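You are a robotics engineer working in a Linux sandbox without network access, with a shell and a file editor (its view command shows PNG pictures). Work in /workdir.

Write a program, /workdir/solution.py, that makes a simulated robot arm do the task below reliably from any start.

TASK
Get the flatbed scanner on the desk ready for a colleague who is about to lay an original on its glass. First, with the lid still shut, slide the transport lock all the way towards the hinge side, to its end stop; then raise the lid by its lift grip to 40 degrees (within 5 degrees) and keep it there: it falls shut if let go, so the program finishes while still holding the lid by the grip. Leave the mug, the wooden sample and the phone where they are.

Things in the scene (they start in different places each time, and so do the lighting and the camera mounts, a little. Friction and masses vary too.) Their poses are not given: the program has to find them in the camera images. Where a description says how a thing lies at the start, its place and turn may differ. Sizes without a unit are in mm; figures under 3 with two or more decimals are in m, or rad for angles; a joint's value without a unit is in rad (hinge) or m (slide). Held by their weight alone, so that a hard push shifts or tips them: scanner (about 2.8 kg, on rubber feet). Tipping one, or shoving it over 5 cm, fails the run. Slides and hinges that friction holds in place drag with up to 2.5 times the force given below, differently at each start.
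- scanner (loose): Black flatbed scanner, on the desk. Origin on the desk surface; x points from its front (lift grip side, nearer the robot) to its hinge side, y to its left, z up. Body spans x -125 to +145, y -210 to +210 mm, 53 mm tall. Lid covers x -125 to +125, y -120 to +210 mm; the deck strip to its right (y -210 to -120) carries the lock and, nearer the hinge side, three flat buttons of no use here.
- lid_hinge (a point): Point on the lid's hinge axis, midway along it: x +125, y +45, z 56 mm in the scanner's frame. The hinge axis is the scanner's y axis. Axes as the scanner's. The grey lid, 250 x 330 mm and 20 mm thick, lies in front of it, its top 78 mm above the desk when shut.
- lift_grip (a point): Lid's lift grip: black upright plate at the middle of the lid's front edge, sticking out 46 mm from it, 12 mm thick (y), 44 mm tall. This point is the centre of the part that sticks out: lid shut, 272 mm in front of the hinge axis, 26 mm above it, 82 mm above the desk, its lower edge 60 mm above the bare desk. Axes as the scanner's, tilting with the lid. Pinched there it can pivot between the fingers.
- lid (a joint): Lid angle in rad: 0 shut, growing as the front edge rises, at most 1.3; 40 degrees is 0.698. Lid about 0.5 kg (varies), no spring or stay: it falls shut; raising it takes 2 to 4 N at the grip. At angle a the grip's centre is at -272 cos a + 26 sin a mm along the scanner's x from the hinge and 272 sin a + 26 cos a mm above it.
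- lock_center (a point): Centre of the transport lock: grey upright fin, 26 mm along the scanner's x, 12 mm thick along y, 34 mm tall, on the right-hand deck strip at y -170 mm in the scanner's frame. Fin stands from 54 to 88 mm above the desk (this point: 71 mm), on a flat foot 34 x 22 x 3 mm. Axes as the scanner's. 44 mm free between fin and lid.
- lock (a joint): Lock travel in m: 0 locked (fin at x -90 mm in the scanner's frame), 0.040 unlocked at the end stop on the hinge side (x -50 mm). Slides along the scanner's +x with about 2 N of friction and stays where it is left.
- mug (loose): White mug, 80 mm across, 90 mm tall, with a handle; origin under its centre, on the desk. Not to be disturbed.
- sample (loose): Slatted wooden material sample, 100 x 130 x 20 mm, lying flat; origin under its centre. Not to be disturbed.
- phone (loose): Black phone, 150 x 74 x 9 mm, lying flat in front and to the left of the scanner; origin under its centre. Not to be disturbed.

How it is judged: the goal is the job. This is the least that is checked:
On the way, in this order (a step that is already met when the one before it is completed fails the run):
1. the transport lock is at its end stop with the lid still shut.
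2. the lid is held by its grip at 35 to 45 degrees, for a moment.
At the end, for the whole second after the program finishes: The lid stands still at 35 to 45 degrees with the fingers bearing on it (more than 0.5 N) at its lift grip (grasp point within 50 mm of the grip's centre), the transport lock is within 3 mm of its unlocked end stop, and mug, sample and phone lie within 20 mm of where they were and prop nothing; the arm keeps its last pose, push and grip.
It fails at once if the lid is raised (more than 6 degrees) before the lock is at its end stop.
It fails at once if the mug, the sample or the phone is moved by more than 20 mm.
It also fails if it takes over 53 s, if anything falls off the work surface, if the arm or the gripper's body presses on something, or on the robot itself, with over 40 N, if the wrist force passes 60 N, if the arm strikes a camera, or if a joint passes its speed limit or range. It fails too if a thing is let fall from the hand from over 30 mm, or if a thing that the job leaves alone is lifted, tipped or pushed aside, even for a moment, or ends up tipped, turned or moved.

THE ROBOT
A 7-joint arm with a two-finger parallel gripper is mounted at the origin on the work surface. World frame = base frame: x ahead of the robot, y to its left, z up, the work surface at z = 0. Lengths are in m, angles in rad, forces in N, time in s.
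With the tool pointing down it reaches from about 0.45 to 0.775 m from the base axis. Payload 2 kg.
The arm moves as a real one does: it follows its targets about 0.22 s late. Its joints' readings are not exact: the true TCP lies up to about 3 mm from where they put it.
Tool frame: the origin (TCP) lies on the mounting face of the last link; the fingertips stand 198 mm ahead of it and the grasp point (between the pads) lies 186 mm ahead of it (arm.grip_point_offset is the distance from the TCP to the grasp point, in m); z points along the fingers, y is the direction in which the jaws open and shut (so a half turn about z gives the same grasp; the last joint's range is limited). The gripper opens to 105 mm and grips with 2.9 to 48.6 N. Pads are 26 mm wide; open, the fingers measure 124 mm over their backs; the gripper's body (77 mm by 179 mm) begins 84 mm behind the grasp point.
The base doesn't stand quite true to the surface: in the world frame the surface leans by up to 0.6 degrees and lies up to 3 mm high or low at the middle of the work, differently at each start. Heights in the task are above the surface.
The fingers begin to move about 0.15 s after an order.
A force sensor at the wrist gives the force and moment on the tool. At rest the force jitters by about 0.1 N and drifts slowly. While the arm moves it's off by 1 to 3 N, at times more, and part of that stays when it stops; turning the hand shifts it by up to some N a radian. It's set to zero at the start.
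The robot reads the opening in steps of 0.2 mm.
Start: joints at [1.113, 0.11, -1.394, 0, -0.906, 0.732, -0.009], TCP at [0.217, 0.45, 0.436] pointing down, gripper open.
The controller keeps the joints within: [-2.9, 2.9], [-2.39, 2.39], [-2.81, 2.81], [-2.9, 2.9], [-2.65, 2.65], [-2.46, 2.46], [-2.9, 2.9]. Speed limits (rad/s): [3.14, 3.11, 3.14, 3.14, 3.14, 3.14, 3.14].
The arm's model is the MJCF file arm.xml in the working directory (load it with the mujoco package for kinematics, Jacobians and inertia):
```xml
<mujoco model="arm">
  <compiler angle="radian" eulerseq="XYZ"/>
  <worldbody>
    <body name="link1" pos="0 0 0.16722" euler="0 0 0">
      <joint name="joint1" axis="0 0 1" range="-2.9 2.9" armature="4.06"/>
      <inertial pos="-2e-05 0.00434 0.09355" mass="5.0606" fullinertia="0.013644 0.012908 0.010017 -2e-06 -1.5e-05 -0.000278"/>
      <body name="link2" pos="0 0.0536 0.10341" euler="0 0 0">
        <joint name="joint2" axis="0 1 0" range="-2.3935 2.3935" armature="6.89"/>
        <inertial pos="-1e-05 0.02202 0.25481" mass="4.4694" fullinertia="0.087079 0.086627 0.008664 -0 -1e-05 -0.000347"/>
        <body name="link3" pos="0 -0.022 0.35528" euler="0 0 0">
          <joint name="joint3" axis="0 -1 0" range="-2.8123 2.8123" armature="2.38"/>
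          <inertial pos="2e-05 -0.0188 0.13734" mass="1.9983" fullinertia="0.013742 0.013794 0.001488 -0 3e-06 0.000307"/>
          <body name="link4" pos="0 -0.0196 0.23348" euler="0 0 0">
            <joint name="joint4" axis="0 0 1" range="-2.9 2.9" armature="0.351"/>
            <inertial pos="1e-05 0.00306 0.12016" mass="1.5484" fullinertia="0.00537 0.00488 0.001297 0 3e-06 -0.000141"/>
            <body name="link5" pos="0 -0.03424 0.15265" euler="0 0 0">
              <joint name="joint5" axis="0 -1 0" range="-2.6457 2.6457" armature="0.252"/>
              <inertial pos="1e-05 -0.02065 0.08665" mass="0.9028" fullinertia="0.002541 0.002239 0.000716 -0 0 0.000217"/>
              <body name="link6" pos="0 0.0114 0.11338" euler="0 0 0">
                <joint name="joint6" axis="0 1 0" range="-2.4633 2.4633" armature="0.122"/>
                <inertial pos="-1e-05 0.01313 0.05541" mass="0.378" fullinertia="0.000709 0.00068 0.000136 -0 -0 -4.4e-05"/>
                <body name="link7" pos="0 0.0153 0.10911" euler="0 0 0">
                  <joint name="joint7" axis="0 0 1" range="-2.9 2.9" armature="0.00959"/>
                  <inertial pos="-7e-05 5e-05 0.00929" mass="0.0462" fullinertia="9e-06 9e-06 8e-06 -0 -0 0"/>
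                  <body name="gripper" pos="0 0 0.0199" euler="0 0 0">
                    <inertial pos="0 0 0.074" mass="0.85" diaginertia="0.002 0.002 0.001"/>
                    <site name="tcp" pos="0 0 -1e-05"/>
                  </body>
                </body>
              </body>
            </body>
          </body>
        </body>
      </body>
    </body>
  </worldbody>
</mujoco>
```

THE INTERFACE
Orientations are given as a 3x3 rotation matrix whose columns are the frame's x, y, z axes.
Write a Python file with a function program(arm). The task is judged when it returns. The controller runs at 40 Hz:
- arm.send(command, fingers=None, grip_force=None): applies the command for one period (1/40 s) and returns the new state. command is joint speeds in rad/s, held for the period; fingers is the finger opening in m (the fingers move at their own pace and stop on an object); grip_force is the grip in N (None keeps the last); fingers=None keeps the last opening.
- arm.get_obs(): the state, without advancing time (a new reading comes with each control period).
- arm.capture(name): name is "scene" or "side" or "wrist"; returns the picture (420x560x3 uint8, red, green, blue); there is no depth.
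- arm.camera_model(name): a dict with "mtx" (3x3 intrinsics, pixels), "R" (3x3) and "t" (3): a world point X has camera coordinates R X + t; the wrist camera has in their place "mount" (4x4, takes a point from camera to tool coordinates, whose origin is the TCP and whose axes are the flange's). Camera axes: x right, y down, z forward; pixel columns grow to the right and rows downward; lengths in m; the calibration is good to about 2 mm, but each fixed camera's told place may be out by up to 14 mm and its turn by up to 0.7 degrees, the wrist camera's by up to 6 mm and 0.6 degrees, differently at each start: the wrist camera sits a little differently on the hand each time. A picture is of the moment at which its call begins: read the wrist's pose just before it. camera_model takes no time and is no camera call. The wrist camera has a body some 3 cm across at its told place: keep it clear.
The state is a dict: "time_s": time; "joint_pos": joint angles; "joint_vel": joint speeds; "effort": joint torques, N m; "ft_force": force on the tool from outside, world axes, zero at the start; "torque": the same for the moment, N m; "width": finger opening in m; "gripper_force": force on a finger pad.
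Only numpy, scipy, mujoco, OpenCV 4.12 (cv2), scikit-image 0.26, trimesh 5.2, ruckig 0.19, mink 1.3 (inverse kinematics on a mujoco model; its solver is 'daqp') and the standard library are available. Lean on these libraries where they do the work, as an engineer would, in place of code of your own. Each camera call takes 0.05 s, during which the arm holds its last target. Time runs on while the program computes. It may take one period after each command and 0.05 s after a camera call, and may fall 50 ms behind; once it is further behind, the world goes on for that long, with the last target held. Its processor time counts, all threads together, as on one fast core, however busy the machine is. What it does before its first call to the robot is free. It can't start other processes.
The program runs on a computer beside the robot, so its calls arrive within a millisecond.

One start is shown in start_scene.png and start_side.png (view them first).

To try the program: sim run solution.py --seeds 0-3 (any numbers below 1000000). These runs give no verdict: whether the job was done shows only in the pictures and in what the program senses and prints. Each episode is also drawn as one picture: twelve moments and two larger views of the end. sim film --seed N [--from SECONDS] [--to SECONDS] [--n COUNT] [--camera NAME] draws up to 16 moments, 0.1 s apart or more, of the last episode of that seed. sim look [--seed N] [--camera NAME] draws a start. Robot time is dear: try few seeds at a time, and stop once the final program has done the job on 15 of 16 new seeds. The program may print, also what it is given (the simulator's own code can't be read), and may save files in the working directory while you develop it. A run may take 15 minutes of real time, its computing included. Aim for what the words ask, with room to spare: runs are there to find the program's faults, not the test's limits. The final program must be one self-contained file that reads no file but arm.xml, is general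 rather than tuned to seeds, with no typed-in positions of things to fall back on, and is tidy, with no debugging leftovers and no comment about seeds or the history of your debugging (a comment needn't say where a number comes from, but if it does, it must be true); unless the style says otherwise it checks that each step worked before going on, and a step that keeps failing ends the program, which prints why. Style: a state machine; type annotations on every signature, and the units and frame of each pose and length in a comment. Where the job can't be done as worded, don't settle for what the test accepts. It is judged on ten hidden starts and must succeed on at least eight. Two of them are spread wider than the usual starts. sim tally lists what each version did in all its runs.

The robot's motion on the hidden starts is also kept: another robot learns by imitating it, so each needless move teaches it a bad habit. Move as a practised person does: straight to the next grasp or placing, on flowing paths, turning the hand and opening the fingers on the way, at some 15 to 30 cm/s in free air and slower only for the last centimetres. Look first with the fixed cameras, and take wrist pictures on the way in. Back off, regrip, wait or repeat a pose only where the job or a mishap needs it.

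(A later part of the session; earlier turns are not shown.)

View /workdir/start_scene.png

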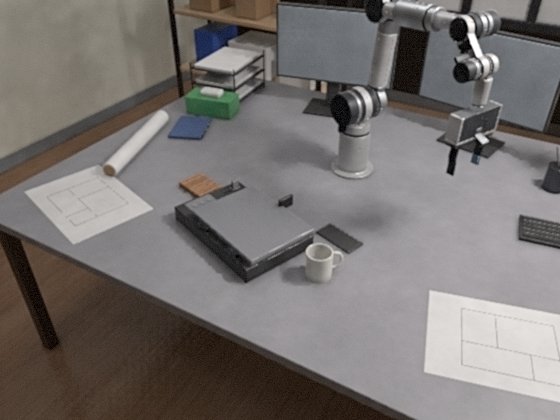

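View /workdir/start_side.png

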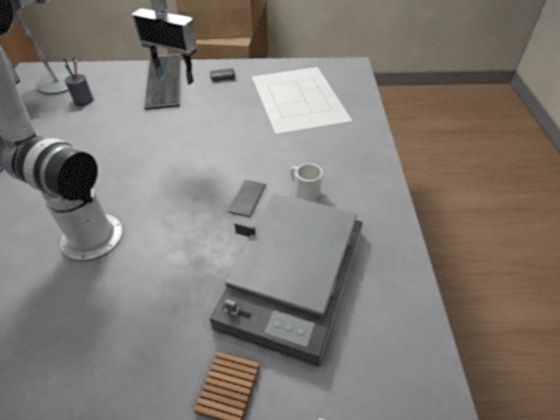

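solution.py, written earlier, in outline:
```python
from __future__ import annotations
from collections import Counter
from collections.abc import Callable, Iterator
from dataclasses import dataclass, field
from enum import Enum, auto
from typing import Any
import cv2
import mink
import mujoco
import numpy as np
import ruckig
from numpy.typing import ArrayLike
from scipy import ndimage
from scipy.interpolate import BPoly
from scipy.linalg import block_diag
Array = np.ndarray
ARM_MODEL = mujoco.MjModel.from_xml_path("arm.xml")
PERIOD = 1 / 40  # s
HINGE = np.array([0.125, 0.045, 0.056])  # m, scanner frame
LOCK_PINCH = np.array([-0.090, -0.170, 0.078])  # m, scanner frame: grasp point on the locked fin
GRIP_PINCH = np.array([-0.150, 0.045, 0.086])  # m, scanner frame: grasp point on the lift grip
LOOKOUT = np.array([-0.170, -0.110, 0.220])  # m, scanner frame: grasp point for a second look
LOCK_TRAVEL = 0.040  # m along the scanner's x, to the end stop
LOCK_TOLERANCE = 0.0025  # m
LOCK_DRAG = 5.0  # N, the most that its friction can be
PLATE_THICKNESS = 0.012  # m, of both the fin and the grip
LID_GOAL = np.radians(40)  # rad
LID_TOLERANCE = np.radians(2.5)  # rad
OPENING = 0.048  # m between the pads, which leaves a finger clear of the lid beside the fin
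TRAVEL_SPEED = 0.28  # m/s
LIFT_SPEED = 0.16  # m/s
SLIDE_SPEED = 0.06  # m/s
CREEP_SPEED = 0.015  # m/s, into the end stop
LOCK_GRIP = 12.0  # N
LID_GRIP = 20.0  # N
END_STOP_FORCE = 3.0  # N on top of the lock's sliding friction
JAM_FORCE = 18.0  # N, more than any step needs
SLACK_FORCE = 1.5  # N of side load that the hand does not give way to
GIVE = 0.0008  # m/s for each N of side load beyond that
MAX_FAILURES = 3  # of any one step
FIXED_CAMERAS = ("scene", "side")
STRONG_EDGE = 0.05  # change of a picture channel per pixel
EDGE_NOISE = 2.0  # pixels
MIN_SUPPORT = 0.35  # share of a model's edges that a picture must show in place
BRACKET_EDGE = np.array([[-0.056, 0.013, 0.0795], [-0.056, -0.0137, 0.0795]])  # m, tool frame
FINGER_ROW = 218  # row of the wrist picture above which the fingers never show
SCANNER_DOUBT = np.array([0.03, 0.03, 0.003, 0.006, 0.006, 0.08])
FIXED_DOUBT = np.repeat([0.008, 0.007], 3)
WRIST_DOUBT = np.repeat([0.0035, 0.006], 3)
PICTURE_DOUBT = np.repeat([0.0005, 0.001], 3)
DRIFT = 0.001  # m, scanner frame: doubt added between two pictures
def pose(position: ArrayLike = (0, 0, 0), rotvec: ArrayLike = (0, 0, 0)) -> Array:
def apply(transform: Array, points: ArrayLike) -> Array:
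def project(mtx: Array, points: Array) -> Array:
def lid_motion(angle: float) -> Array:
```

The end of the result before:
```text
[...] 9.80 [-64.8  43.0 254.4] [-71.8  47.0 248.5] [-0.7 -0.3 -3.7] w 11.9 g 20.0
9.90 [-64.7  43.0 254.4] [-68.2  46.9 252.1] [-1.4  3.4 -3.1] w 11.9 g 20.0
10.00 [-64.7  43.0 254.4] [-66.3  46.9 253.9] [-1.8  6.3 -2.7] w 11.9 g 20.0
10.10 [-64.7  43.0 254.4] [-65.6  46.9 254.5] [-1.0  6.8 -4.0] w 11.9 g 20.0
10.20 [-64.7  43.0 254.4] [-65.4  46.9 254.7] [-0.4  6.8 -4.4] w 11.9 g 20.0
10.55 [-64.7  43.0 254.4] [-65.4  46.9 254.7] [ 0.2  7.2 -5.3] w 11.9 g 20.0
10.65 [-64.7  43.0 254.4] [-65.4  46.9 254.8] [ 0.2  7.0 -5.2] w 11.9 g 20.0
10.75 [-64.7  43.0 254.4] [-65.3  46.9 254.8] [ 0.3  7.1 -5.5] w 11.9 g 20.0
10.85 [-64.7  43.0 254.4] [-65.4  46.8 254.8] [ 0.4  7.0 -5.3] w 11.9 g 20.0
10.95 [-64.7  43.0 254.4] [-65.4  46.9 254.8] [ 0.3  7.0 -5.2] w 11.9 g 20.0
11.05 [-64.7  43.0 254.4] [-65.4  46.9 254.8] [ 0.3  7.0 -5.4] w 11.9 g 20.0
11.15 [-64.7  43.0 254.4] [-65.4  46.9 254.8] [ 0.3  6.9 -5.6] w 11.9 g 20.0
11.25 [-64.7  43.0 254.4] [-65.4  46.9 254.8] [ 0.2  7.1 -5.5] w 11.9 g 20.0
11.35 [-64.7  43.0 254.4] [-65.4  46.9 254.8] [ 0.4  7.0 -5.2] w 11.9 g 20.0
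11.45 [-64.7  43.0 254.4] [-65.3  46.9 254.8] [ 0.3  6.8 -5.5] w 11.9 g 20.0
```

```bash
cd /workdir; cat solution.py > dev/touch.py; cat >> dev/touch.py <<'E'
def program(arm):
    j=Job(arm); j.look(); j.reach_lock(); h=j.hand; h.settle(); f=h.load()
    for i in range(120):
        h.step(h.target-[0,0,.012*PERIOD],h.yaw)
        if (h.load()-f)[2]>2.5: break
    print('fingertip z in scanner frame (deck=53):',(apply(np.linalg.inv(j.vision.scanner),h.position())[2]-.0118)*1000,'est z',apply(j.vision.scanner,LOCK_PINCH)[2]*1000-78)
E
sim run dev/touch.py --seeds 3-4 | grep -v drawn
cat > dev/lid.py <<'E'
import sys; sys.path.insert(0,'.')
from solution import *
import pickle,glob
np.set_printoptions(precision=2,suppress=True,linewidth=220)
out=[]
for f in sorted(glob.glob('data/r*.pkl'))[-int(sys.argv[1]):]:
    L=pickle.load(open(f,'rb')); v=Vision(L['models']); v.scanner=L['scanner']; v.camera=L['camera']
    ims={p[0]:p[3] for p in L['pics'][-3:-1]}
    a=v.measure_lid(ims); print(None if a is None else np.degrees(a))
    row=[]
    for n,im in ims.items():
        view,mtx=v._view(n,None),v.mtx[n]
        P,N,W=visible_edges(lid_model(LID_GOAL),body_model(),view,mtx,.008)
        ang=np.radians(np.arange(-10,10.1,1))
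        tr=np.stack([apply(view@lid_motion(a),P) for a in ang],1)
        sl=Picture.of(brightness(im)).slope(project(mtx,tr),N)
        print(n,np.tanh(abs(sl)/.05).mean(0)); print(n,np.tanh(sl/.05).mean(0))
        o=cv2.resize(im[:,:,::-1],None,fx=3,fy=3,interpolation=cv2.INTER_CUBIC)
        px=project(mtx,apply(view,P))
        for p in px: cv2.circle(o,tuple(int(x) for x in ((p+.5)*3-.5)*4),4,(0,0,255),-1,cv2.LINE_AA,2)
        c=(px.mean(0)*3).astype(int); row.append(o[max(c[1]-300,0):,c[0]-250:c[0]+250][:600])
    out.append(np.vstack(row))
cv2.imwrite('pics/z.png',np.hstack(out[-4:]))
E
python dev/lid.py 4
```

View /workdir/pics/z.png

```text
seed 3: ran (6.59 s, 0.27 s of it while the program computed)
  peaks (forces smoothed over 0.04 s; joint_speed as a share of its limit): {'wrist_N': 21.35, 'joint_speed': 0.25}
  printed:
    fingertip z in scanner frame (deck=53): 57.43549469970973 est z -7.716890011648417
seed 4: ran (6.69 s, 0.24 s of it while the program computed)
  peaks (forces smoothed over 0.04 s; joint_speed as a share of its limit): {'wrist_N': 23.14, 'joint_speed': 0.26}
  printed:
    fingertip z in scanner frame (deck=53): 54.192152269080914 est z 2.459455965699064
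2 run
39.5
scene [0.73 0.77 0.8  0.81 0.79 0.78 0.84 0.89 0.9  0.87 0.83 0.84 0.83 0.83 0.82 0.77 0.71 0.69 0.71 0.76 0.76]
scene [0.48 0.44 0.43 0.42 0.46 0.54 0.57 0.54 0.52 0.51 0.49 0.47 0.45 0.44 0.46 0.47 0.45 0.46 0.51 0.53 0.51]
side [0.35 0.38 0.38 0.39 0.44 0.52 0.58 0.63 0.65 0.87 0.88 0.84 0.6  0.55 0.52 0.48 0.37 0.32 0.34 0.36 0.37]
side [-0.05 -0.02 -0.04 -0.07 -0.15 -0.21 -0.13 -0.01  0.21  0.29  0.3   0.26  0.19  0.23  0.27  0.27  0.19  0.11  0.12  0.13  0.11]
39.75
scene [0.63 0.65 0.66 0.68 0.7  0.72 0.73 0.76 0.79 0.81 0.83 0.83 0.84 0.83 0.81 0.78 0.74 0.71 0.66 0.61 0.57]
scene [ 0.19  0.2   0.22  0.22  0.21  0.19  0.18  0.18  0.17  0.17  0.17  0.17  0.18  0.19  0.17  0.14  0.11  0.08  0.06  0.03 -0.01]
side [0.55 0.49 0.59 0.62 0.62 0.7  0.71 0.7  0.85 0.91 0.9  0.81 0.74 0.59 0.52 0.48 0.45 0.4  0.4  0.4  0.37]
side [-0.04  0.08  0.17  0.16 -0.01 -0.07 -0.04 -0.07 -0.11 -0.04 -0.02  0.    0.03  0.12  0.24  0.27  0.26  0.24  0.2   0.18  0.14]
None
scene [0.59 0.61 0.62 0.65 0.68 0.7  0.72 0.73 0.78 0.82 0.83 0.83 0.82 0.81 0.78 0.77 0.76 0.74 0.7  0.67 0.64]
scene [0.1  0.11 0.11 0.11 0.1  0.08 0.07 0.09 0.12 0.14 0.13 0.12 0.12 0.13 0.15 0.15 0.15 0.14 0.13 0.1  0.07]
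side [0.47 0.48 0.48 0.49 0.52 0.55 0.57 0.59 0.67 0.75 0.8  0.82 0.79 0.74 0.67 0.62 0.59 0.56 0.52 0.51 0.51]
side [0.01 0.04 0.07 0.1  0.09 0.08 0.09 0.11 0.16 0.28 0.41 0.43 0.39 0.34 0.3  0.32 0.35 0.35 0.32 0.3  0.29]
None
scene [0.64 0.65 0.66 0.69 0.71 0.72 0.72 0.73 0.75 0.78 0.8  0.8  0.77 0.75 0.74 0.71 0.67 0.64 0.58 0.53 0.48]
scene [ 0.16  0.17  0.19  0.2   0.19  0.17  0.15  0.14  0.13  0.12  0.11  0.1   0.11  0.13  0.16  0.16  0.14  0.11  0.07  0.03 -0.02]
side [0.59 0.59 0.51 0.63 0.65 0.68 0.75 0.77 0.76 0.88 0.9  0.88 0.8  0.68 0.59 0.54 0.49 0.44 0.43 0.43 0.39]
side [-0.09 -0.05  0.06  0.17  0.14 -0.07 -0.12 -0.11 -0.16 -0.1  -0.03  0.02  0.02  0.02  0.12  0.19  0.21  0.22  0.21  0.21  0.19]
```

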